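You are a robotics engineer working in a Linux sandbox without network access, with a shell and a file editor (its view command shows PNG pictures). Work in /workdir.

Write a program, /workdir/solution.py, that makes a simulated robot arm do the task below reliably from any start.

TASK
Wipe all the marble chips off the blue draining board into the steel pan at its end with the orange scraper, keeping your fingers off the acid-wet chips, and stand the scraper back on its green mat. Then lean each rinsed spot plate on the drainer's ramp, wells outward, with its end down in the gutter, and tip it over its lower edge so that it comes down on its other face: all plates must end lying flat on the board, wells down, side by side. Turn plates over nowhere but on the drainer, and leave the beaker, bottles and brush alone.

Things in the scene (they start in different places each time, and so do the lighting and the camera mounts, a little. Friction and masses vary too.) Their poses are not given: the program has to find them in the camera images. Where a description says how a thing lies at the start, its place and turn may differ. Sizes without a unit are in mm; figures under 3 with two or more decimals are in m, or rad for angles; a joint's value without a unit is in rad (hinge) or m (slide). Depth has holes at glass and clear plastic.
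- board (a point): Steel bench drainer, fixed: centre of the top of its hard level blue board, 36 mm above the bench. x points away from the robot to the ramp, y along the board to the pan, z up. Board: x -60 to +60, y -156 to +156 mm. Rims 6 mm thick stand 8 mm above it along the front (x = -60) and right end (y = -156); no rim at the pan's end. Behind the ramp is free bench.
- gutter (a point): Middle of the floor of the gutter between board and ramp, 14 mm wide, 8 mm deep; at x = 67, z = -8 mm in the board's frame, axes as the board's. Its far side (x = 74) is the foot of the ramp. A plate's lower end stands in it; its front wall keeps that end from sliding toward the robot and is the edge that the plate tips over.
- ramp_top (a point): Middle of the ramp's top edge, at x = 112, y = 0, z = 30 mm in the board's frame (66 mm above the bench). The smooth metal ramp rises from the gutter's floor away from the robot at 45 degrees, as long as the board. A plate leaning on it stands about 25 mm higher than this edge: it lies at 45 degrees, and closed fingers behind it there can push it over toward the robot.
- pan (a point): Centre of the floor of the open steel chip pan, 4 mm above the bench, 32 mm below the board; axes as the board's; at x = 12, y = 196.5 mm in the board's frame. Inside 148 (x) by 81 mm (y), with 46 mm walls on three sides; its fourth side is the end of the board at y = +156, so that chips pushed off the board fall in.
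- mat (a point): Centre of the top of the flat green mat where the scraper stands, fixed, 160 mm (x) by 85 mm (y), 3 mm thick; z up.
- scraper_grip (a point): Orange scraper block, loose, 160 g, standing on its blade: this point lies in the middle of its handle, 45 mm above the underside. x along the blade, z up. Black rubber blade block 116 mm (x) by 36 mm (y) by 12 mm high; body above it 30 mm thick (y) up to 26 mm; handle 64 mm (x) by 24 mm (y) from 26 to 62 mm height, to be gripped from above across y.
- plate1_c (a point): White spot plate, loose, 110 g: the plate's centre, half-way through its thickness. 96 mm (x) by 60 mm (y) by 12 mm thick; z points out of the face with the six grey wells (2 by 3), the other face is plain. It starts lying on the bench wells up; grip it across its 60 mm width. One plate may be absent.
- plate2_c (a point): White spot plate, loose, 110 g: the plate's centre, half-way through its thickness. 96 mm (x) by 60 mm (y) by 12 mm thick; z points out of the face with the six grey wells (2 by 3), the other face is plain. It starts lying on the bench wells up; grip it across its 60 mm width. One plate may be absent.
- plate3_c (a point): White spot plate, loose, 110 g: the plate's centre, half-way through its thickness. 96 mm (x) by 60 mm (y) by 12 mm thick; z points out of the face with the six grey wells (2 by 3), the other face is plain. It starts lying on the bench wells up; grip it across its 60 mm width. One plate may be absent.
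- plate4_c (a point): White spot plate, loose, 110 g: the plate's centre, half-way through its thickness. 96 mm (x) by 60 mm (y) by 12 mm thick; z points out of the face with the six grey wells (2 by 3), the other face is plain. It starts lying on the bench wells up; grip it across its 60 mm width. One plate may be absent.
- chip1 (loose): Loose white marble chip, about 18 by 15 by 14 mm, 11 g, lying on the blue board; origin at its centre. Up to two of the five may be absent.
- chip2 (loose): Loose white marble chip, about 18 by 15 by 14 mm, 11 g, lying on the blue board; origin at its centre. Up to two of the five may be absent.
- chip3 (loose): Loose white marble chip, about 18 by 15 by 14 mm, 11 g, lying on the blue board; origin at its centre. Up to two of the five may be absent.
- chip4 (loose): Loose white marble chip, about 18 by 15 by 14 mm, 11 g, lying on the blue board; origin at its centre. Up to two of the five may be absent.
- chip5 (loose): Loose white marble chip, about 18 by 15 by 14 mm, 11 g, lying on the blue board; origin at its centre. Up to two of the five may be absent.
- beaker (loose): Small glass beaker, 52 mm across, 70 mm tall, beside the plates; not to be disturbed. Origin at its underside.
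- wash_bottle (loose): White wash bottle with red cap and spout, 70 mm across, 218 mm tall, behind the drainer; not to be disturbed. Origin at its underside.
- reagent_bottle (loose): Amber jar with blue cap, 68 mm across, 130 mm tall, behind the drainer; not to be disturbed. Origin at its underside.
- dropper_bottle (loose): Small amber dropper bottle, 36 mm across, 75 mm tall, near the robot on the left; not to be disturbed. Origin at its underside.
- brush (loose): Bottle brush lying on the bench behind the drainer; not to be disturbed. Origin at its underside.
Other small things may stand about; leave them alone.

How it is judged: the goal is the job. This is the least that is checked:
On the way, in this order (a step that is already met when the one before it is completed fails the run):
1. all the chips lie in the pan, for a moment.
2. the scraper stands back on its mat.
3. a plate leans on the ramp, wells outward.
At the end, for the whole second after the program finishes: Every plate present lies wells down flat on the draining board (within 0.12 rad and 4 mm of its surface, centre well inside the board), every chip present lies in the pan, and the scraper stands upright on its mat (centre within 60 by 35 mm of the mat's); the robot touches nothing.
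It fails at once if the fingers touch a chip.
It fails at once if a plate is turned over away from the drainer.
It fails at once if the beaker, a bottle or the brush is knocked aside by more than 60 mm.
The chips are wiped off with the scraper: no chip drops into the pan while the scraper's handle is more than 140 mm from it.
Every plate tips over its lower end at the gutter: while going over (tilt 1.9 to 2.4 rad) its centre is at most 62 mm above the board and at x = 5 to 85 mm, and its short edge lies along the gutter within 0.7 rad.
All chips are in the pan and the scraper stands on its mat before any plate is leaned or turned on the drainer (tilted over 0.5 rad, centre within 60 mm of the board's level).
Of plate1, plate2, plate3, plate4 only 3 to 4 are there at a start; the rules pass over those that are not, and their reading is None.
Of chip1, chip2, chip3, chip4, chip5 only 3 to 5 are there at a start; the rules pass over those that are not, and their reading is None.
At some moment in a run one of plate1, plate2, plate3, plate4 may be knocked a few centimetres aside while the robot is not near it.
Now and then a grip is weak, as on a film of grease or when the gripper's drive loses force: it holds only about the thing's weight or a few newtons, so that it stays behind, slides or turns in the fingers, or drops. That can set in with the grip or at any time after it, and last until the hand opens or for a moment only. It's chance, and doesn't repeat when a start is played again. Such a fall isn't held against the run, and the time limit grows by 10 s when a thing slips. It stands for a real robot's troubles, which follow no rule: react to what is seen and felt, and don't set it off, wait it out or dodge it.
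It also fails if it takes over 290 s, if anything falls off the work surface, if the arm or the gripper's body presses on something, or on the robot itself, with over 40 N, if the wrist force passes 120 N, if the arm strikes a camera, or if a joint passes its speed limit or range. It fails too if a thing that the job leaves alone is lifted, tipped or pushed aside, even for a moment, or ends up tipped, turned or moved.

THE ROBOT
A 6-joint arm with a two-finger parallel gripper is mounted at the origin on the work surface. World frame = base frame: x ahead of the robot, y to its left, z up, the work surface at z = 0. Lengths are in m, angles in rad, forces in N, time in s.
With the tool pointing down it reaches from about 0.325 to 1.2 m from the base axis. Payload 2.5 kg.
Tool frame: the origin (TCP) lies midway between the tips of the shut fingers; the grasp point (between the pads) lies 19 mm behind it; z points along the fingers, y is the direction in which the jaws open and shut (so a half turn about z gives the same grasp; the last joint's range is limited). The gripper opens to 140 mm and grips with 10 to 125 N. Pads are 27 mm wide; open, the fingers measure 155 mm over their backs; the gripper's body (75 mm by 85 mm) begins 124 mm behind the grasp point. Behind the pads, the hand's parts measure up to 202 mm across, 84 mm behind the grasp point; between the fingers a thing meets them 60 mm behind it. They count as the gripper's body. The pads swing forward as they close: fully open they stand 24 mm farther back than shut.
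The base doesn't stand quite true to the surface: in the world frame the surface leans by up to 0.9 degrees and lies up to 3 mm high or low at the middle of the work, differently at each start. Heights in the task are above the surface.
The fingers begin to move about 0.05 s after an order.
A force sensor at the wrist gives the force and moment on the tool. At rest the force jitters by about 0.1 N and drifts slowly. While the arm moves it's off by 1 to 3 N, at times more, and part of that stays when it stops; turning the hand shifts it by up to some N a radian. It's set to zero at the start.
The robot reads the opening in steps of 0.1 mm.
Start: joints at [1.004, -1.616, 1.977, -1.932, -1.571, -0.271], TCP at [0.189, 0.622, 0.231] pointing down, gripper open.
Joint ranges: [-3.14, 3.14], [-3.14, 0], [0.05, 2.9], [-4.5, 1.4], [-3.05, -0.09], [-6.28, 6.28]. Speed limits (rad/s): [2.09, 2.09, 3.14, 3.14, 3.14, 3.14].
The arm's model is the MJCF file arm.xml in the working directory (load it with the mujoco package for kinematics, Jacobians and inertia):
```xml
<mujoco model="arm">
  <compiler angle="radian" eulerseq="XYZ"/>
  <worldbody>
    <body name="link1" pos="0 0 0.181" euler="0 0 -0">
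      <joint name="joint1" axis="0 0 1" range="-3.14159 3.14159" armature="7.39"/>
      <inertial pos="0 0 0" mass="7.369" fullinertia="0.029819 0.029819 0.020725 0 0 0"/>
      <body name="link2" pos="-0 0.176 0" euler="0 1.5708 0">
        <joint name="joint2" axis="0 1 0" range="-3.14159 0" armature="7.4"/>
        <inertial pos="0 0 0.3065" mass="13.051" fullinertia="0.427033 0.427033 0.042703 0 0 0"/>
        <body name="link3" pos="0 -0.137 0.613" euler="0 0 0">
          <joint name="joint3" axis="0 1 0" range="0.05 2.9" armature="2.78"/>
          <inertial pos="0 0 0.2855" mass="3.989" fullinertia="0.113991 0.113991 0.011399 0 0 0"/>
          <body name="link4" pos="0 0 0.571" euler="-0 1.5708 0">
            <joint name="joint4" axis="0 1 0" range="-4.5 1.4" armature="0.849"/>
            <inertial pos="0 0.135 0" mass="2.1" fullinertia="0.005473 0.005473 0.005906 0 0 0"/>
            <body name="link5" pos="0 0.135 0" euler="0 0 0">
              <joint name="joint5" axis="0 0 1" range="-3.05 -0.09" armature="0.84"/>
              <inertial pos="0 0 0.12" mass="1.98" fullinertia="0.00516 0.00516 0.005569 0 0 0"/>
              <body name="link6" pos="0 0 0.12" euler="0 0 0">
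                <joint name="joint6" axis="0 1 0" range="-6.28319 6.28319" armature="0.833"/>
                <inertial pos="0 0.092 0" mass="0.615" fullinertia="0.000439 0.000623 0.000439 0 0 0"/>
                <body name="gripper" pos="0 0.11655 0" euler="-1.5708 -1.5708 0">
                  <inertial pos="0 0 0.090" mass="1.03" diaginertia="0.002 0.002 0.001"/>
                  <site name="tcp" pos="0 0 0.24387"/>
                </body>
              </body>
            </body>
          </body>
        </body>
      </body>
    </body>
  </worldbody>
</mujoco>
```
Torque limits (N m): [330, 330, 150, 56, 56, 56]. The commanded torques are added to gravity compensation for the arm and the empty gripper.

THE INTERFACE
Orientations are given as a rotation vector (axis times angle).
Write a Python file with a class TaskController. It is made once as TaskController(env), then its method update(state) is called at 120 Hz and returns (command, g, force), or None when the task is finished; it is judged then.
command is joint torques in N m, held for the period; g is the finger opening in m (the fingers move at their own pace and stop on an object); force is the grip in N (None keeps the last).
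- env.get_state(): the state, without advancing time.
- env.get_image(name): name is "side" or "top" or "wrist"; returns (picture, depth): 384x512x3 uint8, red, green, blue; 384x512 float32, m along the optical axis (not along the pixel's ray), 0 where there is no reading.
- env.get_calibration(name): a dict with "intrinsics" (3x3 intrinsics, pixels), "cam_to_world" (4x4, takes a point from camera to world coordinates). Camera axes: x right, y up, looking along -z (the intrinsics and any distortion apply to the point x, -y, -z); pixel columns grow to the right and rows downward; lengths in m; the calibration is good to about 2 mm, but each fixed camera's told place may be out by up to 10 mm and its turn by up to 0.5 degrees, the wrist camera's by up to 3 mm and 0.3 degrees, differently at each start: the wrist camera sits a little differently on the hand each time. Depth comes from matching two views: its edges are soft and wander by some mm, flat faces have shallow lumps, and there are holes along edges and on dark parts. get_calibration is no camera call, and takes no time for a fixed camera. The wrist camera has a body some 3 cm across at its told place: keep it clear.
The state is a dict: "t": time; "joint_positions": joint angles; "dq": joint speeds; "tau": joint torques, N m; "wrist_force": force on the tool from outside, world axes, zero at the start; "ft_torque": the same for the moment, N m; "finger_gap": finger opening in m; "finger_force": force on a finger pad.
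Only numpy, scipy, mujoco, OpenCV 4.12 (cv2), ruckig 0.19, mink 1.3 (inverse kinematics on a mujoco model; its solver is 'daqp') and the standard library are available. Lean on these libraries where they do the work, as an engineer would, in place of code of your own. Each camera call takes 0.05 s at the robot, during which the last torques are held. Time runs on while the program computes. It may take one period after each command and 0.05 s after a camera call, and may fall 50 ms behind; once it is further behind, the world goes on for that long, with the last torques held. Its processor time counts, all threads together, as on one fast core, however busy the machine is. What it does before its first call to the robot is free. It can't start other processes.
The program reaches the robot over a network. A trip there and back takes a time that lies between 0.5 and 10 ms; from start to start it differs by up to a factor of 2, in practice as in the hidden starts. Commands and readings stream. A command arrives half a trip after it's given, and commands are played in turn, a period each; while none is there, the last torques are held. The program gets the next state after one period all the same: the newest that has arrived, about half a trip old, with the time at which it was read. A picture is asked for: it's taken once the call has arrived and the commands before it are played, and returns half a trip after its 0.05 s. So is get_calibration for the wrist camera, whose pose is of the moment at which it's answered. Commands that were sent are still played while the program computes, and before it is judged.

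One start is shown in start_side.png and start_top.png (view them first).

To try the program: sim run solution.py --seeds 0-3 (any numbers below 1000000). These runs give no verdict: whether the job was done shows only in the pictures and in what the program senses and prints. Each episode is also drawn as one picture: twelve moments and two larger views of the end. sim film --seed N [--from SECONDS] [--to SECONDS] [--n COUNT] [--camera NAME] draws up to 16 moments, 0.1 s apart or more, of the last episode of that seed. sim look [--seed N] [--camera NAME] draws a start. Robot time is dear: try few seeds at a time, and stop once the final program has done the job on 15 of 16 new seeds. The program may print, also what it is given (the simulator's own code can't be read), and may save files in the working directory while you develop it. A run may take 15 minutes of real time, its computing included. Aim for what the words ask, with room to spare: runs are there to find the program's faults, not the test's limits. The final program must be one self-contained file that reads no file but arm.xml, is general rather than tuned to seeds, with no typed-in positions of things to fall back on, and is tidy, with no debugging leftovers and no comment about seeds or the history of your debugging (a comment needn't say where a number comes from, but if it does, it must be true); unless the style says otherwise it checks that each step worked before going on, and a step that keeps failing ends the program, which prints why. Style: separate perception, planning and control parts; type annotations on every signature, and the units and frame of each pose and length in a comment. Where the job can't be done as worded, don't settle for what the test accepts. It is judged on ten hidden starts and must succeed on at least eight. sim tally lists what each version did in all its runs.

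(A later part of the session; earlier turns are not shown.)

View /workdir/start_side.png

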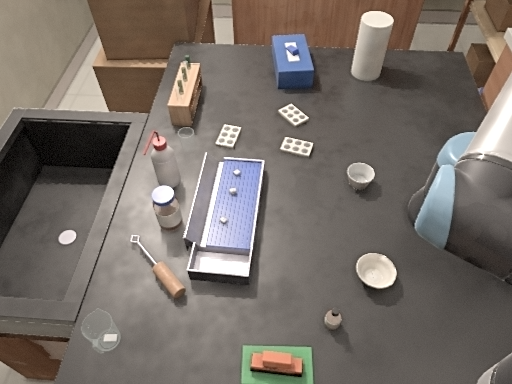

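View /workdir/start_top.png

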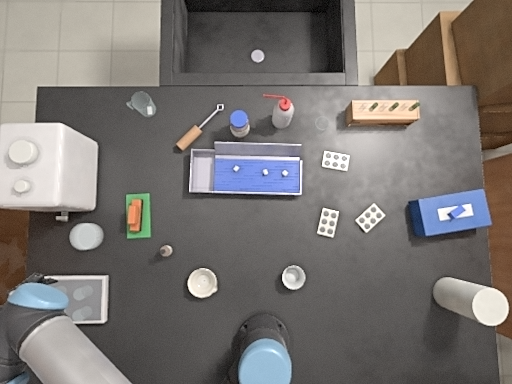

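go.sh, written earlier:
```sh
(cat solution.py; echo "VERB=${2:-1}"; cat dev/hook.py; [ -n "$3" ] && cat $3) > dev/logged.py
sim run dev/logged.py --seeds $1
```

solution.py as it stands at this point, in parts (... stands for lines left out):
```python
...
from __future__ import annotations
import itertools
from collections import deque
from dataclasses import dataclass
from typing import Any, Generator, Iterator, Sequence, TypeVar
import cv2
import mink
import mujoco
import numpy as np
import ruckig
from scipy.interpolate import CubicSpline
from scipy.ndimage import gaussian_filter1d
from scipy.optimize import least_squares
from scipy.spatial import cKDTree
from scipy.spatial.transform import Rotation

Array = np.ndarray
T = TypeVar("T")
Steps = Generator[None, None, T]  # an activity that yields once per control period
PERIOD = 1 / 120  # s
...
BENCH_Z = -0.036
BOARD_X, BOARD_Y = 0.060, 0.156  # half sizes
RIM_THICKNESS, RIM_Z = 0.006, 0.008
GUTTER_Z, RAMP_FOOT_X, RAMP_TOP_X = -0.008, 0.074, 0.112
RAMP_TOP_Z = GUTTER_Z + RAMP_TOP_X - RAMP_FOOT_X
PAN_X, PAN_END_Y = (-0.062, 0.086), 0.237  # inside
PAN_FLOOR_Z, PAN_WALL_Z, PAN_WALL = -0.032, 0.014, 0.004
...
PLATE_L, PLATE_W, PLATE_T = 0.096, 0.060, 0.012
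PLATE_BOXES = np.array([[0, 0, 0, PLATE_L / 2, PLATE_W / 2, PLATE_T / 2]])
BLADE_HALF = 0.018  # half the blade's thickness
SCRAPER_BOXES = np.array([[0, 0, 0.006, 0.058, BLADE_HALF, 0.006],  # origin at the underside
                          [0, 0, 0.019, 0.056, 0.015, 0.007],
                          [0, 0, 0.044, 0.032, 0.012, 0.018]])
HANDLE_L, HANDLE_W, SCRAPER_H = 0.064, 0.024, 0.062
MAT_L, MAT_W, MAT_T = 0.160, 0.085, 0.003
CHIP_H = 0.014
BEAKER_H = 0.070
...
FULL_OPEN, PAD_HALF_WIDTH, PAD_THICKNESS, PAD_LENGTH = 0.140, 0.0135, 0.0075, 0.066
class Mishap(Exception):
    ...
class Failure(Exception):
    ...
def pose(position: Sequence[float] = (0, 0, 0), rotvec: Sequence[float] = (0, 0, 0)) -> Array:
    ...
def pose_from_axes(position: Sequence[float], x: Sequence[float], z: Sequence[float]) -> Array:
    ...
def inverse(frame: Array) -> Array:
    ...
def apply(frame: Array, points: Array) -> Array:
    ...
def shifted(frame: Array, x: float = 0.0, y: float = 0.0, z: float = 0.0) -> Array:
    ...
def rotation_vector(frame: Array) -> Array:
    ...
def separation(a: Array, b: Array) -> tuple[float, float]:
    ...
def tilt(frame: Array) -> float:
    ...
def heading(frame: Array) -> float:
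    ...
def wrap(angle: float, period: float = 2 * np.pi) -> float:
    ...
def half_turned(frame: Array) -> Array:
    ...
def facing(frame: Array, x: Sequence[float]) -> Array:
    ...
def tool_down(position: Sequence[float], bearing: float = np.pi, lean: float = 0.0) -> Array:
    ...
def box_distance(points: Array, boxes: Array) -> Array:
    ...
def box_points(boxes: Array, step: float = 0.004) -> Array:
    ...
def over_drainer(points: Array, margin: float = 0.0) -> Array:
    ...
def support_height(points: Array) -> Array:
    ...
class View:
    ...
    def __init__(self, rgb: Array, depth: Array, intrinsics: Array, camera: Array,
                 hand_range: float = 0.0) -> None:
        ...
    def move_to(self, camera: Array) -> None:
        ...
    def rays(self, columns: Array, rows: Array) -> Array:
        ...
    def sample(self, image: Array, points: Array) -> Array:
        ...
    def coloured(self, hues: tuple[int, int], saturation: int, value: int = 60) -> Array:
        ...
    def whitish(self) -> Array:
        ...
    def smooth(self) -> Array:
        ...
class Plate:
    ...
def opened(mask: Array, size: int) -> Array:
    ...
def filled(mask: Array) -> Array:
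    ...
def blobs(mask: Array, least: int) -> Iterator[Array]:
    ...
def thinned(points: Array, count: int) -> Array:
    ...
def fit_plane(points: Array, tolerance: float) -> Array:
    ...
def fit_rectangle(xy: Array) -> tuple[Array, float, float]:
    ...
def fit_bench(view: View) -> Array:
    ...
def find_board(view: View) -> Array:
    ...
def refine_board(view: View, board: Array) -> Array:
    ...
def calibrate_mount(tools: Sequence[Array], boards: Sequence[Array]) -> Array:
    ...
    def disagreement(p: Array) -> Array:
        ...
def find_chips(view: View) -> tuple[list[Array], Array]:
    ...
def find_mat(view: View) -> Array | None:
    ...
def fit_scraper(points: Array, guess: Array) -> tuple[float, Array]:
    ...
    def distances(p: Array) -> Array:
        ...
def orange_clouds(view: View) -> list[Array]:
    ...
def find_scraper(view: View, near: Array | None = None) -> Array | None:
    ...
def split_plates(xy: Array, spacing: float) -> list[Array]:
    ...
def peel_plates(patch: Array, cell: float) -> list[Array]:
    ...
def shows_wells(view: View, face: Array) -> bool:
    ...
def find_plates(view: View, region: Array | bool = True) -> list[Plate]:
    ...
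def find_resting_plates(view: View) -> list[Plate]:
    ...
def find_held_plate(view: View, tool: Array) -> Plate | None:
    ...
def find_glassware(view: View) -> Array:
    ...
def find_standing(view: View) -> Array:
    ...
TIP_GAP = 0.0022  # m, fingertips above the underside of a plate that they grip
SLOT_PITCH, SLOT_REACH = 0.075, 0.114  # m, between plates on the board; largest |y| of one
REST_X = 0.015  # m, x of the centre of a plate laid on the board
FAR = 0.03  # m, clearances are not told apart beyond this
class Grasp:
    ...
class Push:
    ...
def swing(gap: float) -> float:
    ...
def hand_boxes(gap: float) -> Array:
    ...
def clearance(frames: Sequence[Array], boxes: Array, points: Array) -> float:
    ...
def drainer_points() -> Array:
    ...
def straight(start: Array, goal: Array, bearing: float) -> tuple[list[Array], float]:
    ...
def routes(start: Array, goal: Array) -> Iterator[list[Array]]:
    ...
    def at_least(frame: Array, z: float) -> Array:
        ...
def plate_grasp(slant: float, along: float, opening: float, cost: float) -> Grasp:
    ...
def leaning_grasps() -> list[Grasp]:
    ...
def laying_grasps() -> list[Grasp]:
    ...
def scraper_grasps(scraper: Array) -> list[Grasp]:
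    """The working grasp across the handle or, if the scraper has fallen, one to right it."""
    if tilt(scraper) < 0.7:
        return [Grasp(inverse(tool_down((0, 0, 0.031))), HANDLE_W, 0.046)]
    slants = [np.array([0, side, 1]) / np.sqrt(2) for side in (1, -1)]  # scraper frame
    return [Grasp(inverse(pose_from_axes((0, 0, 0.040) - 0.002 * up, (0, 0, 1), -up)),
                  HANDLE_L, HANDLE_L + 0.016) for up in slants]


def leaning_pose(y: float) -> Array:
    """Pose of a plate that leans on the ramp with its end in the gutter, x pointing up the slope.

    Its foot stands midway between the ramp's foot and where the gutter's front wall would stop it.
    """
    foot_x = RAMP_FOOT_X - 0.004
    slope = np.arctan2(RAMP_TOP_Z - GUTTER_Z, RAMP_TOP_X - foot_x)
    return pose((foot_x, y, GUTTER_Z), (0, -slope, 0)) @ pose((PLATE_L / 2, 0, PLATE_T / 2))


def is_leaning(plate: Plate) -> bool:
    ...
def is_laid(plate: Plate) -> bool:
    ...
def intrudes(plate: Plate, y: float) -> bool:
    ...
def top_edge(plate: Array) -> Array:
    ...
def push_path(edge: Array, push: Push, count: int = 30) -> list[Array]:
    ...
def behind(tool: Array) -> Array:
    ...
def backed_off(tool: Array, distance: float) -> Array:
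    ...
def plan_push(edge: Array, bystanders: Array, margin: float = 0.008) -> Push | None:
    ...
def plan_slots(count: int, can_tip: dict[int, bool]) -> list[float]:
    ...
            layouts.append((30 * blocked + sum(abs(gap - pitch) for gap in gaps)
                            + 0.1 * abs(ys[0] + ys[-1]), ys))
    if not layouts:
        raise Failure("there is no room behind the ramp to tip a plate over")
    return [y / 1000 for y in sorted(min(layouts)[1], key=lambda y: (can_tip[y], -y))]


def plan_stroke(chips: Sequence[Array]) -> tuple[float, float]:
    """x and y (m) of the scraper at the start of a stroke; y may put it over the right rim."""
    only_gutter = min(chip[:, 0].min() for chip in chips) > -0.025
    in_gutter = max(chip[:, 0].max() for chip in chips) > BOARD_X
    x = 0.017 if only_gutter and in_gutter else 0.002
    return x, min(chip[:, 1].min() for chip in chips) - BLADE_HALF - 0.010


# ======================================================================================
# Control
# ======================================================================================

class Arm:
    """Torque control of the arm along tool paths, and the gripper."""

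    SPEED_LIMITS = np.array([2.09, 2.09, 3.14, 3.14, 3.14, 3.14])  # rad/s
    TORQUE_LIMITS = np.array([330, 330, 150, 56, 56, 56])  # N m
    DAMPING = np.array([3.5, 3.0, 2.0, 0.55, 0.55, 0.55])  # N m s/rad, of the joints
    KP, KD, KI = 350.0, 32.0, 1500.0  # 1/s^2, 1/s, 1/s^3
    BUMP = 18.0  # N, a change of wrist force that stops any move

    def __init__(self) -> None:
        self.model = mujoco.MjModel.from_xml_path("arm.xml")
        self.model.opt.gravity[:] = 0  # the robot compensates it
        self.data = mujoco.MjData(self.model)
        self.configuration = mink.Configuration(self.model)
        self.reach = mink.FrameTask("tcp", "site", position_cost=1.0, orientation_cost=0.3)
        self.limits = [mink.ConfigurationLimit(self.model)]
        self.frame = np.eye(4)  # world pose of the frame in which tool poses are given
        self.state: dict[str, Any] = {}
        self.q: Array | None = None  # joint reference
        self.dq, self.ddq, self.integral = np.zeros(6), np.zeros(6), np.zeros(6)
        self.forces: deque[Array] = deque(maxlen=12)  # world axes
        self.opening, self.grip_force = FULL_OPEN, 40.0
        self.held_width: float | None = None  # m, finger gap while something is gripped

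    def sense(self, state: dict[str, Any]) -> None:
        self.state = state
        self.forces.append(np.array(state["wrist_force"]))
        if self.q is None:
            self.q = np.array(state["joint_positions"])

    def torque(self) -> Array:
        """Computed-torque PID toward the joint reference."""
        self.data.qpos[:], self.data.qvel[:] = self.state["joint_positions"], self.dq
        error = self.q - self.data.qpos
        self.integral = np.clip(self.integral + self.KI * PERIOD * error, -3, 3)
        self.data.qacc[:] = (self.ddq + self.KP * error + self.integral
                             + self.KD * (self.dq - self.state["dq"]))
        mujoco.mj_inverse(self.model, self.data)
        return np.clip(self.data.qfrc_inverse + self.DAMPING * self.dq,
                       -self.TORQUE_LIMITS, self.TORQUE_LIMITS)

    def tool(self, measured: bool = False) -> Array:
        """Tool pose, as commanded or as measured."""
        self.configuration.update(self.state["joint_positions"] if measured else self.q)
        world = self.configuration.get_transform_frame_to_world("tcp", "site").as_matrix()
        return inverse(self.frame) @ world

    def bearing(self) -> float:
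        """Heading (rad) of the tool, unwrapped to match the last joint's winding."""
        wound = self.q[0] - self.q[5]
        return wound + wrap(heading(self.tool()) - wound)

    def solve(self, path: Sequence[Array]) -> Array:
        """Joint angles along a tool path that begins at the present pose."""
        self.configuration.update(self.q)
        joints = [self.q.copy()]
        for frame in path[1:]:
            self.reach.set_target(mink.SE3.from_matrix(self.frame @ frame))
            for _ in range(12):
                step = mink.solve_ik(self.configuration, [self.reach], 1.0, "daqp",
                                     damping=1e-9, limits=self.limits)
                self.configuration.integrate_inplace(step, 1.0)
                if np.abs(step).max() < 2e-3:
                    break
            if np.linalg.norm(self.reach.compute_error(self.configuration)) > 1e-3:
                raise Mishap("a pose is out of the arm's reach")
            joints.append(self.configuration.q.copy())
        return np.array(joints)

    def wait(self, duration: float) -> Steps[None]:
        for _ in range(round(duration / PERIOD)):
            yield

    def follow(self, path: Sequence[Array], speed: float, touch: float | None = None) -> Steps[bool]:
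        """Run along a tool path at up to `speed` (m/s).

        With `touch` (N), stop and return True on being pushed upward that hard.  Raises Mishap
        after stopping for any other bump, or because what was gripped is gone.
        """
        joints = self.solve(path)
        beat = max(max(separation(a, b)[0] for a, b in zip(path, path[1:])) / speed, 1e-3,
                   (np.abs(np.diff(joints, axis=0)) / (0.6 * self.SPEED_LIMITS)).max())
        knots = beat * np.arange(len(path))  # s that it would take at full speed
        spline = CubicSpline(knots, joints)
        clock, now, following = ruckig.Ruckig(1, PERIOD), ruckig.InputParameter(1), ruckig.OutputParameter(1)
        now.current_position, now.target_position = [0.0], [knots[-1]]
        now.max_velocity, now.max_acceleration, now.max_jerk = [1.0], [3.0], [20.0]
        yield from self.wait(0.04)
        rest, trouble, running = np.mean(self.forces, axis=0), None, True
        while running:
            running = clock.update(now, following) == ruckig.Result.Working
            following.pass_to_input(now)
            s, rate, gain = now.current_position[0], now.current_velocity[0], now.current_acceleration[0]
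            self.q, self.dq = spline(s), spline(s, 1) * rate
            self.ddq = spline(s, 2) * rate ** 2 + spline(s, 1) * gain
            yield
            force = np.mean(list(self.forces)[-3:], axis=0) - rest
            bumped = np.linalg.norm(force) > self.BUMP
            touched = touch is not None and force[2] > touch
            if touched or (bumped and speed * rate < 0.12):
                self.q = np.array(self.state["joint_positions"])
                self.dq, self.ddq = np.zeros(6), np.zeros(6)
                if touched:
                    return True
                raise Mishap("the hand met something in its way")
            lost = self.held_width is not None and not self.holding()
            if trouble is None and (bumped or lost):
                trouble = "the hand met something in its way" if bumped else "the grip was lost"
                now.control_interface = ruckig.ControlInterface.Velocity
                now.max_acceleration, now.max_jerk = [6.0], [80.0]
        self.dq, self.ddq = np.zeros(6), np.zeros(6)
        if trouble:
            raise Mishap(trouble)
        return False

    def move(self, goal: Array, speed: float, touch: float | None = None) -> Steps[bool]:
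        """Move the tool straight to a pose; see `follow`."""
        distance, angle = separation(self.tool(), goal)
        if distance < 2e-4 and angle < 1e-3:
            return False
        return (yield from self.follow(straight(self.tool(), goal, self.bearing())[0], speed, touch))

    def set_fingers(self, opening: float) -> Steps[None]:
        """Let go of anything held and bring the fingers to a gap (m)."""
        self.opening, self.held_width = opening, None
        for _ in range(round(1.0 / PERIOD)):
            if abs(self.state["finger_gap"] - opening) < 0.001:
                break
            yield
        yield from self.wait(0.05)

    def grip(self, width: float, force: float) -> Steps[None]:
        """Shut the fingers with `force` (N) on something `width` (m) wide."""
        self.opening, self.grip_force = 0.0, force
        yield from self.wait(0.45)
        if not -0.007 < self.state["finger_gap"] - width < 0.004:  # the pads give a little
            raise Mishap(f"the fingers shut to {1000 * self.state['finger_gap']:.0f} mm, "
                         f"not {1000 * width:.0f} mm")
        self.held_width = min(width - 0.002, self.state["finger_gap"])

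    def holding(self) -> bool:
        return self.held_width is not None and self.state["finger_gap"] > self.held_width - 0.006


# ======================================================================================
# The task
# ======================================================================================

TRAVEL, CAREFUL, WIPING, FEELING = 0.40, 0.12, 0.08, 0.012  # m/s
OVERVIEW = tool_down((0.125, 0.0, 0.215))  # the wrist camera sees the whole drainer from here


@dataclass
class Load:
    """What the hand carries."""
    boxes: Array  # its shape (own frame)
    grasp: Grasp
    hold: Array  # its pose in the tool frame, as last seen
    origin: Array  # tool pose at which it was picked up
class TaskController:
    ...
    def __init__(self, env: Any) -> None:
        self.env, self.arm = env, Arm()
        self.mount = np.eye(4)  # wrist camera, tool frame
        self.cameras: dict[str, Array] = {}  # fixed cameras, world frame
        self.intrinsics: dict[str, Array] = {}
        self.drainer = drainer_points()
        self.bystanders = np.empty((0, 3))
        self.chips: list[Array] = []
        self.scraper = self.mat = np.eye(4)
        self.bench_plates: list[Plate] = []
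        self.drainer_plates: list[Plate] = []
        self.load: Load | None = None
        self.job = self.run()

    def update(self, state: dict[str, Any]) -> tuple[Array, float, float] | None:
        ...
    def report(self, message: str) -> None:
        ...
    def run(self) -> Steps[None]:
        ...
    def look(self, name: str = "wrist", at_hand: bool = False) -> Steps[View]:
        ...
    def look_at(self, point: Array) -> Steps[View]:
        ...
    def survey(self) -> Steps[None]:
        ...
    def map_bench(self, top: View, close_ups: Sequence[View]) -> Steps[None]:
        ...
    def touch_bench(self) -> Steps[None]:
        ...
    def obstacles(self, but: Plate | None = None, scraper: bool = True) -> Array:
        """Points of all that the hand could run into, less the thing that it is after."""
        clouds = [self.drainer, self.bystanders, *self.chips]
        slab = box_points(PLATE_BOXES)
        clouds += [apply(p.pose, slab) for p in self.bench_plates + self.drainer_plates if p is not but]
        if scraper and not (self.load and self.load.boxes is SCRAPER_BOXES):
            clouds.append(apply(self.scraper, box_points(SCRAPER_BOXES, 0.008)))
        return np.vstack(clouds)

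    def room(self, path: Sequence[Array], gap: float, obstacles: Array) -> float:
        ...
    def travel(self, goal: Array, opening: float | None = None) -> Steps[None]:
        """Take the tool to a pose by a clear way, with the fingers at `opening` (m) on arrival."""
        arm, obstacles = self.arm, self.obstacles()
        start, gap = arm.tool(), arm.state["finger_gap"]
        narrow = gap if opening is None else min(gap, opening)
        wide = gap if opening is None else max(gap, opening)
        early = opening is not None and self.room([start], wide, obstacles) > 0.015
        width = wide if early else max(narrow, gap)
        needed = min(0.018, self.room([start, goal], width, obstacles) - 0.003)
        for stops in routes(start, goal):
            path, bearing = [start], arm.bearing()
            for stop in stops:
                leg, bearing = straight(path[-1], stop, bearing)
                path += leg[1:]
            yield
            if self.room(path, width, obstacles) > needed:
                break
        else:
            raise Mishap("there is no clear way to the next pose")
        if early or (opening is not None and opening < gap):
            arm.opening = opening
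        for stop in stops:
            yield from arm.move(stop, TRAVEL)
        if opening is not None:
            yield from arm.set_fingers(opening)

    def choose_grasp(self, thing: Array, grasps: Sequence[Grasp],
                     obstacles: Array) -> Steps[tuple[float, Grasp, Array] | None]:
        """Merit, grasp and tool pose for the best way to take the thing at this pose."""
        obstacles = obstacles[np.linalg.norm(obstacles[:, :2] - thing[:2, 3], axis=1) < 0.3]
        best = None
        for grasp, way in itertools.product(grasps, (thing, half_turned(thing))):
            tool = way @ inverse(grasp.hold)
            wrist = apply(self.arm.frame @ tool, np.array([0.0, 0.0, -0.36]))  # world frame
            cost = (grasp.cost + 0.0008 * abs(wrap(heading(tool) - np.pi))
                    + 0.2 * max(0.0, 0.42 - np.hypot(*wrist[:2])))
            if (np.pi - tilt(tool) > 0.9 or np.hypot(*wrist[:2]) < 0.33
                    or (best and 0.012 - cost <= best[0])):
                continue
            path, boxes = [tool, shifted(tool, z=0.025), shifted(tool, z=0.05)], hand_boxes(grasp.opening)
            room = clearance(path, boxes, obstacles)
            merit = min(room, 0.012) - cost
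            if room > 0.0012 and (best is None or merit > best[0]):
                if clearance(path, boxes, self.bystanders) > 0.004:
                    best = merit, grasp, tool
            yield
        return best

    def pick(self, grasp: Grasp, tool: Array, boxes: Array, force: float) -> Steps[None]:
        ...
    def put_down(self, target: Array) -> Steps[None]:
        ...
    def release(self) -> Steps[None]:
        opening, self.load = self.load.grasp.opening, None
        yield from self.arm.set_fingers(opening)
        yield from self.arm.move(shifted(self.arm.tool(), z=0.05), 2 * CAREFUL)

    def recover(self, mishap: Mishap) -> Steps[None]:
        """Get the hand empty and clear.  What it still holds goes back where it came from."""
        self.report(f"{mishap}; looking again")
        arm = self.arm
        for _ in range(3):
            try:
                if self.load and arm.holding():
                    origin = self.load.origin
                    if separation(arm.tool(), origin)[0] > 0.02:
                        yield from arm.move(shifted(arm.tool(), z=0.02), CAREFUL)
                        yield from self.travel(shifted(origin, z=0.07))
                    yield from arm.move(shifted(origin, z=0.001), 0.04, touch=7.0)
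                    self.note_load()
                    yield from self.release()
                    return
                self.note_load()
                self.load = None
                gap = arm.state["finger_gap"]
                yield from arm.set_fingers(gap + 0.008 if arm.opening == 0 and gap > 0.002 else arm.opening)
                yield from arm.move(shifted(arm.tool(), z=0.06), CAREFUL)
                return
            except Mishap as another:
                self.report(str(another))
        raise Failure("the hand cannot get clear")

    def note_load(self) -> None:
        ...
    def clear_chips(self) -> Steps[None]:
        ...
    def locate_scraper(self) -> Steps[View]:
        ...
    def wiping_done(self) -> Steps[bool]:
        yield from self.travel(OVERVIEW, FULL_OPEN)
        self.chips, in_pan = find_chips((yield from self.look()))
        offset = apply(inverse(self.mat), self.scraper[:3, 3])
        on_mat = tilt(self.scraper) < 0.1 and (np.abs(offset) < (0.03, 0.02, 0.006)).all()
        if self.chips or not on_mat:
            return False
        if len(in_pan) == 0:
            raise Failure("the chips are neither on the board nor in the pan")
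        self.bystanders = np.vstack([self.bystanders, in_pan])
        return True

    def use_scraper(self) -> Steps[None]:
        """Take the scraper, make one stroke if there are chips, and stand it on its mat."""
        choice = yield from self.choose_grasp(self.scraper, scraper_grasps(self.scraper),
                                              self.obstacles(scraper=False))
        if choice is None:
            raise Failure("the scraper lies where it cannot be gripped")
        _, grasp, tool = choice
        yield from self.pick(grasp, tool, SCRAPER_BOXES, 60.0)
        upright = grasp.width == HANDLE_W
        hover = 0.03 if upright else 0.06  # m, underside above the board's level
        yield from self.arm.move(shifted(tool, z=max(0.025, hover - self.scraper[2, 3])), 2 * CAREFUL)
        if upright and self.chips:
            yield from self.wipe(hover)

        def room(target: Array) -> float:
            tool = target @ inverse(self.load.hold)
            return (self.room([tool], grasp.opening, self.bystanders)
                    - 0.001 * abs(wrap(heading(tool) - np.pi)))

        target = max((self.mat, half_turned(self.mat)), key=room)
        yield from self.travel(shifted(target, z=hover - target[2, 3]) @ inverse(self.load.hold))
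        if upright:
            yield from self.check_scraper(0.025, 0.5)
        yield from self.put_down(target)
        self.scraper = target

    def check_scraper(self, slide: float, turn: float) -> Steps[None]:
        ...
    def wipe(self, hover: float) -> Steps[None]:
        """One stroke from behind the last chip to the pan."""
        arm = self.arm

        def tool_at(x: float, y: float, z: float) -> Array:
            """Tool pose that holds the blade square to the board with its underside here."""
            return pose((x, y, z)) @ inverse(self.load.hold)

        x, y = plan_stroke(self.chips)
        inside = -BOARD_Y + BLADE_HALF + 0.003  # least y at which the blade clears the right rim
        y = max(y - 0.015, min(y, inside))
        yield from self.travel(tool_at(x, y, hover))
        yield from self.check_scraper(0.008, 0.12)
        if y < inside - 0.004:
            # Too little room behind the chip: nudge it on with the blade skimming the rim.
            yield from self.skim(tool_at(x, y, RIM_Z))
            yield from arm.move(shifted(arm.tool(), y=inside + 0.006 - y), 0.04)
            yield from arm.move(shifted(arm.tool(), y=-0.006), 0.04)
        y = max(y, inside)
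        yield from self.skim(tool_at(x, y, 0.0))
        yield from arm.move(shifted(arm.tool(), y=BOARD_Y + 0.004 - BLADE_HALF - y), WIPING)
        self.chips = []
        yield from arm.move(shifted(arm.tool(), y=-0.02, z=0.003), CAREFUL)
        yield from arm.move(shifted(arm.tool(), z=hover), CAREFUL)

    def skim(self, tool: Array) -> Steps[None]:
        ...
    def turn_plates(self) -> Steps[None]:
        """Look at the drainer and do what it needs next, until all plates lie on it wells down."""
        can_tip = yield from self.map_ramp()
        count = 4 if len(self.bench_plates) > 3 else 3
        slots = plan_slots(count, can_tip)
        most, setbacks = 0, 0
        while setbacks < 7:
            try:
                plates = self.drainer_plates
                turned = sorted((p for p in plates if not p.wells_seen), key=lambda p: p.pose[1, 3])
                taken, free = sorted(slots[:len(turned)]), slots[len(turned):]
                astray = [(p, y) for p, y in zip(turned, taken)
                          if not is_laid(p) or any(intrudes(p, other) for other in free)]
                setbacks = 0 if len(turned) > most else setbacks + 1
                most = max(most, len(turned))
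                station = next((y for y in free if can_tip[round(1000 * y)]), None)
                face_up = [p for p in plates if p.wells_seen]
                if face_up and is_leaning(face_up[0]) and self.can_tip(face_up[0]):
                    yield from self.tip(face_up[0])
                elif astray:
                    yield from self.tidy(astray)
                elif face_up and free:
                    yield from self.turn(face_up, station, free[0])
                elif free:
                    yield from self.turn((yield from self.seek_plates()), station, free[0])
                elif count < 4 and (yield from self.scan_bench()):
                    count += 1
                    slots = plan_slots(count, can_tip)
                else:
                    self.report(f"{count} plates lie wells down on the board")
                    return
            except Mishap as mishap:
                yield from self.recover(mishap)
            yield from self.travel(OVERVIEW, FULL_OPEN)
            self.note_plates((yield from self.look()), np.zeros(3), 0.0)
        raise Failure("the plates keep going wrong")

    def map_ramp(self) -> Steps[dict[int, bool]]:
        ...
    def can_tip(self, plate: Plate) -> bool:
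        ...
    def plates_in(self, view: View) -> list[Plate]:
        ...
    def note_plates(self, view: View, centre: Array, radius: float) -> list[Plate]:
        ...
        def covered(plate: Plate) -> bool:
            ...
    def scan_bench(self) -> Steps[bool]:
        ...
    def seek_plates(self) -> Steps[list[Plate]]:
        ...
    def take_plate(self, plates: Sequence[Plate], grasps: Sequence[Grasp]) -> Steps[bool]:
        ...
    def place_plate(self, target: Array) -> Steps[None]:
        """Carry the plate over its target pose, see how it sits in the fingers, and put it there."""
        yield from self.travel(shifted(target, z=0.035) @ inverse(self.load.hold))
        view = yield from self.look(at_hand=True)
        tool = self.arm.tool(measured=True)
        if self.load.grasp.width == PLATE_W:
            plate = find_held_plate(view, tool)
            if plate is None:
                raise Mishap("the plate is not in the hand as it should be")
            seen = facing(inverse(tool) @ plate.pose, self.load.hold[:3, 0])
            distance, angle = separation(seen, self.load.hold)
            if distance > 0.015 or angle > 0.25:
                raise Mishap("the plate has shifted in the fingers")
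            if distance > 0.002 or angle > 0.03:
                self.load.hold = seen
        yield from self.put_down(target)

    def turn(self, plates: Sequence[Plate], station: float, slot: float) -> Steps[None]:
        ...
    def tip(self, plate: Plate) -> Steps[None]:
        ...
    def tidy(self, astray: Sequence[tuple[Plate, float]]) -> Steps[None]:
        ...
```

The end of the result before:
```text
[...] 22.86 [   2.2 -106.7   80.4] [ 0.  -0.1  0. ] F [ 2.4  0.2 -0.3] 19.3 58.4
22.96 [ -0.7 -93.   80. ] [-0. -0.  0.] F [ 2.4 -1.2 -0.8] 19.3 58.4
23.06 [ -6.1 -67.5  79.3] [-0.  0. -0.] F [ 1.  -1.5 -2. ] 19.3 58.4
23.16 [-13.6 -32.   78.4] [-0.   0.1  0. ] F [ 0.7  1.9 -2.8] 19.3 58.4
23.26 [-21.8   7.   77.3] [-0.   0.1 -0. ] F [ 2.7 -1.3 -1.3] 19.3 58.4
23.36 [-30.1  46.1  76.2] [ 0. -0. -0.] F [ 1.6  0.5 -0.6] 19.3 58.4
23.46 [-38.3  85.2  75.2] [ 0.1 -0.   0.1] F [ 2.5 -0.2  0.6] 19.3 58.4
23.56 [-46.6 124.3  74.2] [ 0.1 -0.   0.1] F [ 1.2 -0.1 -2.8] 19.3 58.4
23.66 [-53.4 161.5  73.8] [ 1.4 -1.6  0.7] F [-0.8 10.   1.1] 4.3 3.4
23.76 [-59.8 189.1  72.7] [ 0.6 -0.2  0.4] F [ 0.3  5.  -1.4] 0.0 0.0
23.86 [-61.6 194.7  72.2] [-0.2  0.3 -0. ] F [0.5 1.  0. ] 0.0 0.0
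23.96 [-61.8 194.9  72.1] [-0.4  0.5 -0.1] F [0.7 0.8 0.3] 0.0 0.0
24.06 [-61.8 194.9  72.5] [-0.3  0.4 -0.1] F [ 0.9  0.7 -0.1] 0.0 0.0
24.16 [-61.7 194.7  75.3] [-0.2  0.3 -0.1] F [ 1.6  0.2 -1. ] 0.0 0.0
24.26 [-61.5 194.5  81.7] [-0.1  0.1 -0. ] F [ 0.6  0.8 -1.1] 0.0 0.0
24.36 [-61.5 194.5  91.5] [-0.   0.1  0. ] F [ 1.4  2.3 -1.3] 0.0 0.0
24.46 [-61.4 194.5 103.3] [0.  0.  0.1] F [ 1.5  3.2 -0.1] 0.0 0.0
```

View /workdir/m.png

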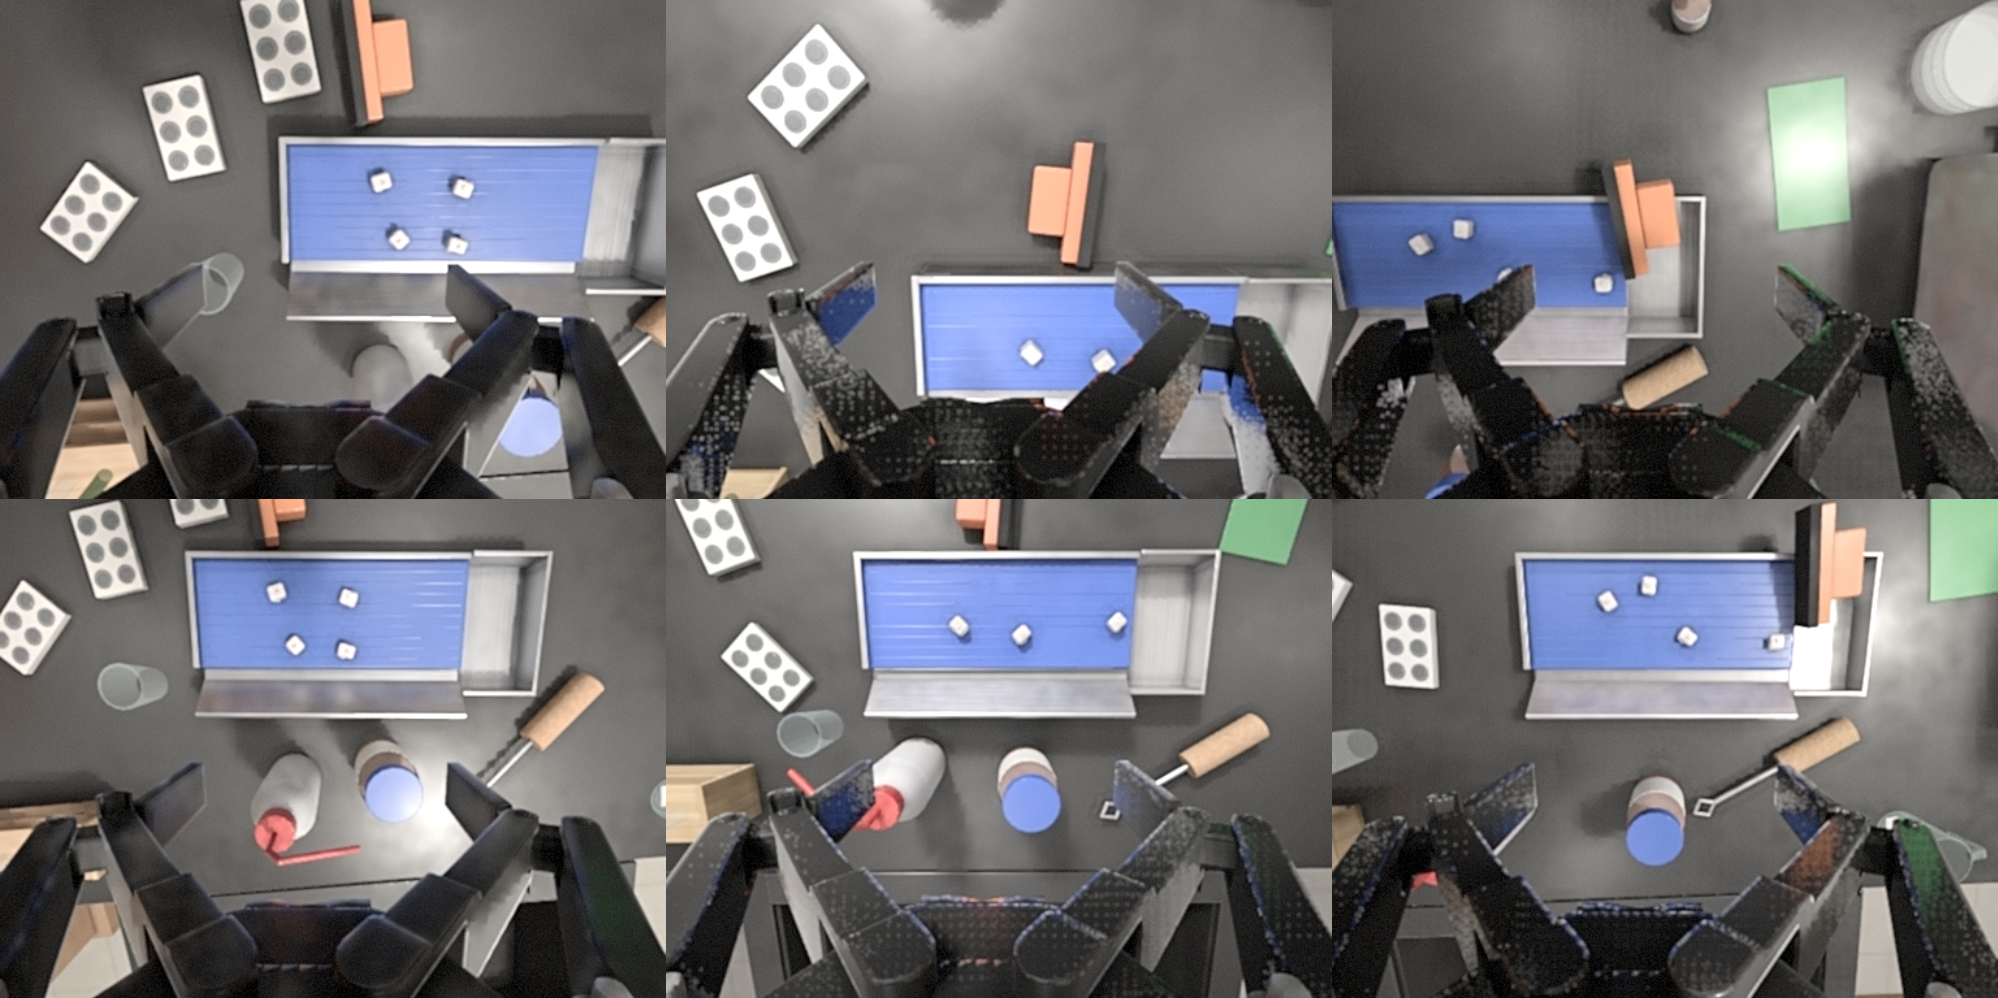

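```bash
cd /workdir; python - <<'E'
exec(open('dev/ed.py').read())
rep("from scipy.optimize import least_squares","from scipy.optimize import least_squares, linear_sum_assignment")
between("    slants = [np.array([0, side, 1])","def leaning_pose",'''    grasps = []
    for slant, side, play in itertools.product((0.85, 1.0, 0.7), (1, -1), (0.016, 0.008)):
        wrist = np.array([0, side * np.sin(slant), np.cos(slant)])  # direction, scraper frame
        tool = pose_from_axes((0, 0, 0.042), (0, 0, 1), -wrist)
        grasps.append(Grasp(inverse(tool), HANDLE_L, HANDLE_L + play,
                            0.02 * abs(slant - 0.85) + 0.5 * (0.016 - play)))
    return grasps


''')
rep("np.pi - tilt(tool) > 0.9","np.pi - tilt(tool) > 1.05")
rep('''def plan_stroke''','''def plates_astray(turned: Sequence[Plate], slots: Sequence[float]) -> list[tuple[Plate, float]]:
    """The wells-down plates that lie badly or in the way, each with the y (m) it belongs at."""
    taken, free = slots[:len(turned)], slots[len(turned):]
    # The square root leaves a plate that is in a place there, and sends the stray one far.
    costs = np.sqrt(np.abs(np.subtract.outer([p.pose[1, 3] for p in turned], taken)))
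    pairs = [(turned[i], taken[j]) for i, j in zip(*linear_sum_assignment(costs))]
    return [(p, y) for p, y in pairs if not is_laid(p) or any(intrudes(p, other) for other in free)]


def plan_stroke''')
between("                turned = sorted((p for p in plates","                setbacks = 0 if",'''                turned = [p for p in plates if not p.wells_seen]
                free, astray = slots[len(turned):], plates_astray(turned, slots)
''')
rep("    origin: Array  # tool pose at which it was picked up","    refuge: Array | None  # tool pose at which it can be set down if need be; None: right here")
rep('What it still holds goes back where it came from.','What it still holds is set down at its refuge.')
between("                    origin = self.load.origin","                    self.note_load()\n                    yield from self.release()",'''                    refuge = self.load.refuge
                    if refuge is None:
                        refuge = shifted(arm.tool(), y=-0.002, z=-0.003)
                    if np.linalg.norm((arm.tool() - refuge)[:2, 3]) > 0.02:
                        yield from arm.move(shifted(arm.tool(), z=0.04), CAREFUL)
                        yield from self.travel(shifted(refuge, z=0.08))
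                    yield from arm.move(refuge, 0.04, touch=6.0)
''')
rep('''        yield from self.travel(tool_at(x, y, hover))
''','''        yield from self.travel(tool_at(x, y, hover))
        if y >= inside:
            self.load.refuge = tool_at(x, y, 0.0)
''')
rep('''        yield from self.skim(tool_at(x, y, 0.0))
''','''        yield from self.skim(tool_at(x, y, 0.0))
        self.load.refuge = None
''')
rep('''        yield from arm.move(shifted(arm.tool(), y=-0.02, z=0.003), CAREFUL)
''','''        yield from arm.move(shifted(arm.tool(), y=-0.02, z=0.002), CAREFUL)
        self.load.refuge = shifted(arm.tool(), z=-0.003)
''')
rep('''        if upright:
            yield from self.check_scraper(0.025, 0.5)
''','''        self.load.refuge = target @ inverse(self.load.hold)
        if upright:
            yield from self.check_scraper(0.025, 0.5)
''')
rep("hover = 0.03 if upright else 0.06","hover = 0.035 if upright else 0.06")
rep("TRAVEL, CAREFUL, WIPING, FEELING = 0.40, 0.12, 0.08, 0.012  # m/s","TRAVEL, CARRYING, CAREFUL, WIPING, FEELING = 0.40, 0.25, 0.12, 0.08, 0.012  # m/s")
rep("            yield from arm.move(stop, TRAVEL)\n        if opening","            yield from arm.move(stop, CARRYING if self.load else TRAVEL)\n        if opening")
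s=s.replace("2 * CAREFUL","CARRYING")
rep("        self.chips: list[Array] = []\n","        self.chips: list[Array] = []  # on the board\n        self.pan_chips = np.empty((0, 3))\n")
rep("self.chips, in_pan = find_chips","self.chips, self.pan_chips = find_chips")
rep("if len(in_pan) == 0:","if len(self.pan_chips) == 0:")
rep("        self.bystanders = np.vstack([self.bystanders, in_pan])\n","")
rep("clouds = [self.drainer, self.bystanders, *self.chips]","clouds = [self.drainer, self.bystanders, self.pan_chips, *self.chips]")
rep('''        best = None
        for grasp, way''','''        untouchable = np.vstack([self.bystanders, self.pan_chips, *self.chips])
        best = None
        for grasp, way''')
rep("clearance(path, boxes, self.bystanders) > 0.004","clearance(path, boxes, untouchable) > 0.005")
rep('''        narrow = gap if opening is None else min(gap, opening)
''','')
rep("width = wide if early else max(narrow, gap)","width = wide if early else gap")
rep('''            if distance > 0.015 or angle > 0.25:
                raise Mishap("the plate has shifted in the fingers")
            if distance > 0.002 or angle > 0.03:
                self.load.hold = seen
''','''            if distance > 0.002 or angle > 0.03:
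                self.load.hold = seen
            if distance > 0.015 or angle > 0.25:
                raise Mishap("the plate has shifted in the fingers")
''')
save()
E
time bash dev/go.sh 13,21,31,32 1 dev/fault.py | grep -v "hold shift \[-*0.0, -*0.0\|release off" | cut -c1-230
```

```text
seed 13: ran (23.64 s, 0.34 s of it while the program computed)
  peaks (forces smoothed over 0.04 s; joint_speed as a share of its limit): {'wrist_N': 10.85, 'joint_speed': 0.6}
  printed:
    id 16095
    touch dz -0.6 board [562.4, 91.2, 36.1, 0.6, -3.2]
      12.1 s  found 3 chips and 4 plates
      13.7 s     pick [-111.4, 377.6, -1.9, 179.5, 170.4] open 0.046 cost 0.0000
      18.3 s  INJECT drop at [-80.6, 241.6, 35.0, 0.4, -7.0]
      19.0 s  the grip was lost; looking again
      22.3 s  giving up: the scraper lies where it cannot be gripped
seed 21: ran (154.59 s, 1.08 s of it while the program computed)
  peaks (forces smoothed over 0.04 s; joint_speed as a share of its limit): {'wrist_N': 25.37, 'joint_speed': 0.6}
  printed:
    id 55380
    touch dz 1.2 board [575.9, -23.0, 37.4, 0.9, -5.3]
      12.2 s  found 4 chips and 3 plates
      13.8 s     pick [-205.4, 401.8, -1.4, 179.8, 174.4] open 0.046 cost 0.0000
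      19.8 s  INJECT drop at [-29.9, -32.9, 35.0, 0.0, -0.9]
      20.3 s  the grip was lost; looking again
      23.7 s     pick [-14.3, -134.5, 18.2, 128.5, -96.4] open 0.08 cost 0.0000
      39.6 s     pick [-222.5, 400.5, -1.3, 179.4, 172.0] open 0.046 cost 0.0000
      44.4 s  the grip was lost; looking again
      48.6 s     pick [-222.8, 400.1, -1.3, 179.2, 170.4] open 0.046 cost 0.0000
      58.7 s     skim [2.1, -114.6, 1.9, 0.0, 0.0]
      72.6 s  the chips are in the pan and the scraper is on its mat
    ...............XXXXXXXXXXXXXXX..............XXXXXXXXXXXXXXXXXXXXXXXXXXXXXXXX. [0.075, 0.0, -0.075]
      75.4 s     seen [([-114.4, -166.5, -29.3, 0.1, -175.7], True), ([-78.7, -266.6, -29.3, 0.1, -165.5], True)]
      75.5 s     pick [-121.7, -167.1, -30.3, 154.8, -175.6] open 0.076 cost 0.0000
      80.1 s  INJECT drop at [-42.1, -111.1, 51.4, 14.0, 2.9]
      80.8 s  the grip was lost; looking again
      83.0 s     seen [([-2.5, -87.0, 6.4, 0.1, 2.2], True), ([-79.2, -267.9, -29.8, 0.1, -168.7], True), ([10.8, -384.0, -29.8, 0.1, 139.2], True)]
      83.0 s     pick [-9.8, -87.3, 5.4, 154.8, -177.7] open 0.076 cost 0.0000
      89.9 s  INJECT drop at [101.6, 0.0, 33.6, 42.1, -0.0]
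      92.2 s     seen [([100.4, -1.3, 29.9, 39.4, -179.1], True)]
      97.6 s  tipped a plate over at y = -1 mm
      98.9 s     seen [([-78.2, -267.7, -29.8, 0.2, 11.5], True), ([11.0, 0.4, 6.1, 0.2, 177.7], False), ([10.7, -384.0, -29.8, 0.2, 138.3], True)]
      98.9 s     pick [11.0, 0.4, -0.9, 179.8, 177.7] open 0.067 cost 0.0000
     106.7 s  laid a plate at y = 75 mm
     108.1 s     seen [([-77.9, -267.5, -29.8, 0.1, -168.9], True), ([14.6, 74.3, 6.1, 0.1, -178.4], False), ([10.8, -383.7, -29.8, 0.1, 138.9], True)]
     109.8 s     seen [([-78.0, -267.3, -29.3, 0.0, -168.9], True)]
     109.8 s     pick [-85.2, -268.7, -30.3, 154.8, -168.9] open 0.076 cost 0.0000
     113.4 s  the grip was lost; looking again
     116.3 s     seen [([13.4, 74.1, 6.2, 0.1, -179.5], False), ([-76.0, -266.0, -29.7, 0.1, 13.4], True), ([10.7, -383.2, -29.9, 0.0, 139.0], True)]
     117.9 s     seen [([-75.4, -265.7, -29.3, 0.1, 12.8], True)]
     117.9 s     pick [-82.6, -267.4, -30.3, 154.8, -167.2] open 0.076 cost 0.0000
     127.6 s     seen [([99.4, -1.1, 29.0, 40.1, 178.2], True), ([14.7, 74.5, 6.5, 0.0, 2.8], False)]
     132.9 s  tipped a plate over at y = -2 mm
     134.2 s     seen [([14.7, 73.9, 6.2, 0.1, -179.4], False), ([28.7, -0.7, 6.1, 0.1, 178.2], False), ([10.8, -384.3, -29.8, 0.1, 139.2], True)]
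     136.0 s     seen [([10.7, -384.1, -29.4, 0.1, 139.2], True)]
     136.0 s     pick [5.2, -379.3, -30.3, 154.8, 139.2] open 0.076 cost 0.0000
     146.3 s     seen [([13.6, 74.7, 6.5, 0.1, -179.3], False), ([27.4, -0.2, 6.5, 0.1, 179.4], False), ([98.8, -76.0, 28.8, 40.0, 179.5], True)]
     151.7 s  tipped a plate over at y = -76 mm
     153.0 s     seen [([14.9, 73.8, 6.1, 0.1, -179.1], False), ([28.2, -75.2, 6.3, 0.2, 179.6], False), ([27.8, -0.3, 6.2, 0.0, -1.3], False)]
     153.2 s  3 plates lie wells down on the board
     153.2 s  done
seed 31: ran (23.98 s, 0.71 s of it while the program computed)
  peaks (forces smoothed over 0.04 s; joint_speed as a share of its limit): {'wrist_N': 10.85, 'joint_speed': 0.59}
  printed:
    id 71063
    touch dz -0.4 board [596.4, 9.4, 38.0, 0.9, -0.7]
      12.7 s  found 3 chips and 3 plates
      14.1 s     pick [-135.6, 313.4, -2.1, 179.8, 176.1] open 0.046 cost 0.0000
      18.7 s  INJECT drop at [-95.6, 194.9, 35.0, 0.1, -2.8]
      18.7 s  INJECT drop at [-94.9, 193.0, 35.0, 0.1, -2.8]
      19.4 s  the grip was lost; looking again
      22.7 s  giving up: the scraper lies where it cannot be gripped
seed 32: ran (130.01 s, 0.42 s of it while the program computed)
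  peaks (forces smoothed over 0.04 s; joint_speed as a share of its limit): {'wrist_N': 20.79, 'joint_speed': 0.6}
  printed:
    id 43367
    touch dz -1.9 board [556.6, 104.5, 37.7, 0.4, -2.6]
      12.1 s  found 4 chips and 3 plates
      13.7 s     pick [-97.0, 364.4, -2.3, 179.7, -172.3] open 0.046 cost 0.0000
      20.2 s  INJECT drop at [2.0, -111.9, 35.0, 0.0, -0.0]
      20.9 s  the blade did not come down on the drainer; looking again
      24.2 s     pick [2.2, -113.2, 30.8, 179.9, -175.4] open 0.046 cost 0.0000
      31.1 s     skim [2.1, -111.3, 0.6, 0.0, -0.0]
      44.5 s  the chips are in the pan and the scraper is on its mat
    ............................................................................. [0.075, 0.0, -0.075]
      47.2 s     seen [([-176.9, -366.2, -30.1, 0.0, -68.9], True), ([-47.5, -439.7, -30.1, 0.2, 52.7], True)]
      47.2 s     pick [-179.5, -359.4, -31.0, 154.8, 111.1] open 0.076 cost 0.0000
      58.2 s     seen [([99.1, 73.2, 27.7, 40.2, 180.0], True)]
      63.6 s  tipped a plate over at y = 73 mm
      64.9 s     seen [([28.8, 73.0, 5.8, 0.1, 0.0], False), ([33.3, -318.9, -30.1, 0.1, 176.6], True)]
      66.6 s     seen [([-46.7, -440.3, -30.1, 0.1, 54.0], True), ([34.4, -319.1, -30.1, 0.1, 175.3], True)]
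      66.6 s     pick [27.1, -318.5, -31.0, 154.7, 175.3] open 0.076 cost 0.0000
      70.9 s  INJECT drop at [42.5, -281.8, 47.3, 4.8, -4.2]
      71.6 s  the grip was lost; looking again
      74.0 s     seen [([29.6, 74.0, 5.7, 0.2, 179.1], False), ([55.2, -234.0, -30.0, 0.1, 173.6], True)]
      75.5 s     seen [([-46.6, -438.8, -30.1, 0.1, 52.9], True), ([56.7, -234.0, -30.1, 0.0, 174.0], True)]
      75.5 s     pick [64.0, -234.8, -31.1, 154.8, -6.0] open 0.076 cost 0.0000
      82.4 s  INJECT drop at [56.7, -234.0, 71.6, 0.0, 174.0]
      83.1 s  the grip was lost; looking again
      87.3 s     seen [([28.2, 74.5, 5.8, 0.0, 179.6], False), ([42.1, -242.7, -30.0, 0.0, 176.0], True)]
      88.8 s     seen [([-46.0, -439.0, -30.1, 0.1, -127.0], True), ([42.6, -243.4, -30.1, 0.3, 176.1], True)]
      88.8 s     pick [50.0, -243.9, -31.0, 154.8, -4.0] open 0.076 cost 0.0000
      98.9 s     hold shift [-2.6, 0.2, -0.4, 0.3, -0.1]
     102.7 s     seen [([29.8, 74.4, 5.6, 0.0, 179.6], False), ([99.7, -0.9, 28.0, 40.2, 179.9], True)]
     108.1 s  tipped a plate over at y = -1 mm
     109.3 s     seen [([28.4, 72.9, 5.8, 0.0, 179.7], False), ([33.6, -1.0, 5.8, 0.1, -179.6], False)]
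     111.3 s     seen [([-45.7, -439.8, -30.1, 0.0, -126.7], True)]
     111.4 s     pick [-50.1, -445.6, -31.0, 154.8, -126.7] open 0.076 cost 0.0000
     121.6 s     seen [([29.2, 74.6, 5.6, 0.2, 0.8], False), ([33.6, -1.3, 5.6, 0.0, -180.0], False), ([100.4, -75.9, 28.4, 40.2, -179.3], True)]
     127.0 s  tipped a plate over at y = -75 mm
     128.3 s     seen [([28.6, -75.7, 5.9, 0.1, 179.6], False), ([29.1, 74.7, 5.7, 0.1, 179.4], False), ([33.5, -0.9, 5.8, 0.1, -179.6], False)]
     128.6 s  3 plates lie wells down on the board
     128.6 s  done
seed 13 drawn, picture: /workdir/pics/film_24_13.png
seed 21 drawn, picture: /workdir/pics/film_24_21.png
seed 31 drawn, picture: /workdir/pics/film_24_31.png
seed 32 drawn, picture: /workdir/pics/film_24_32.png
4 run

real	5m55.817s
user	0m0.089s
sys	0m0.026s
```

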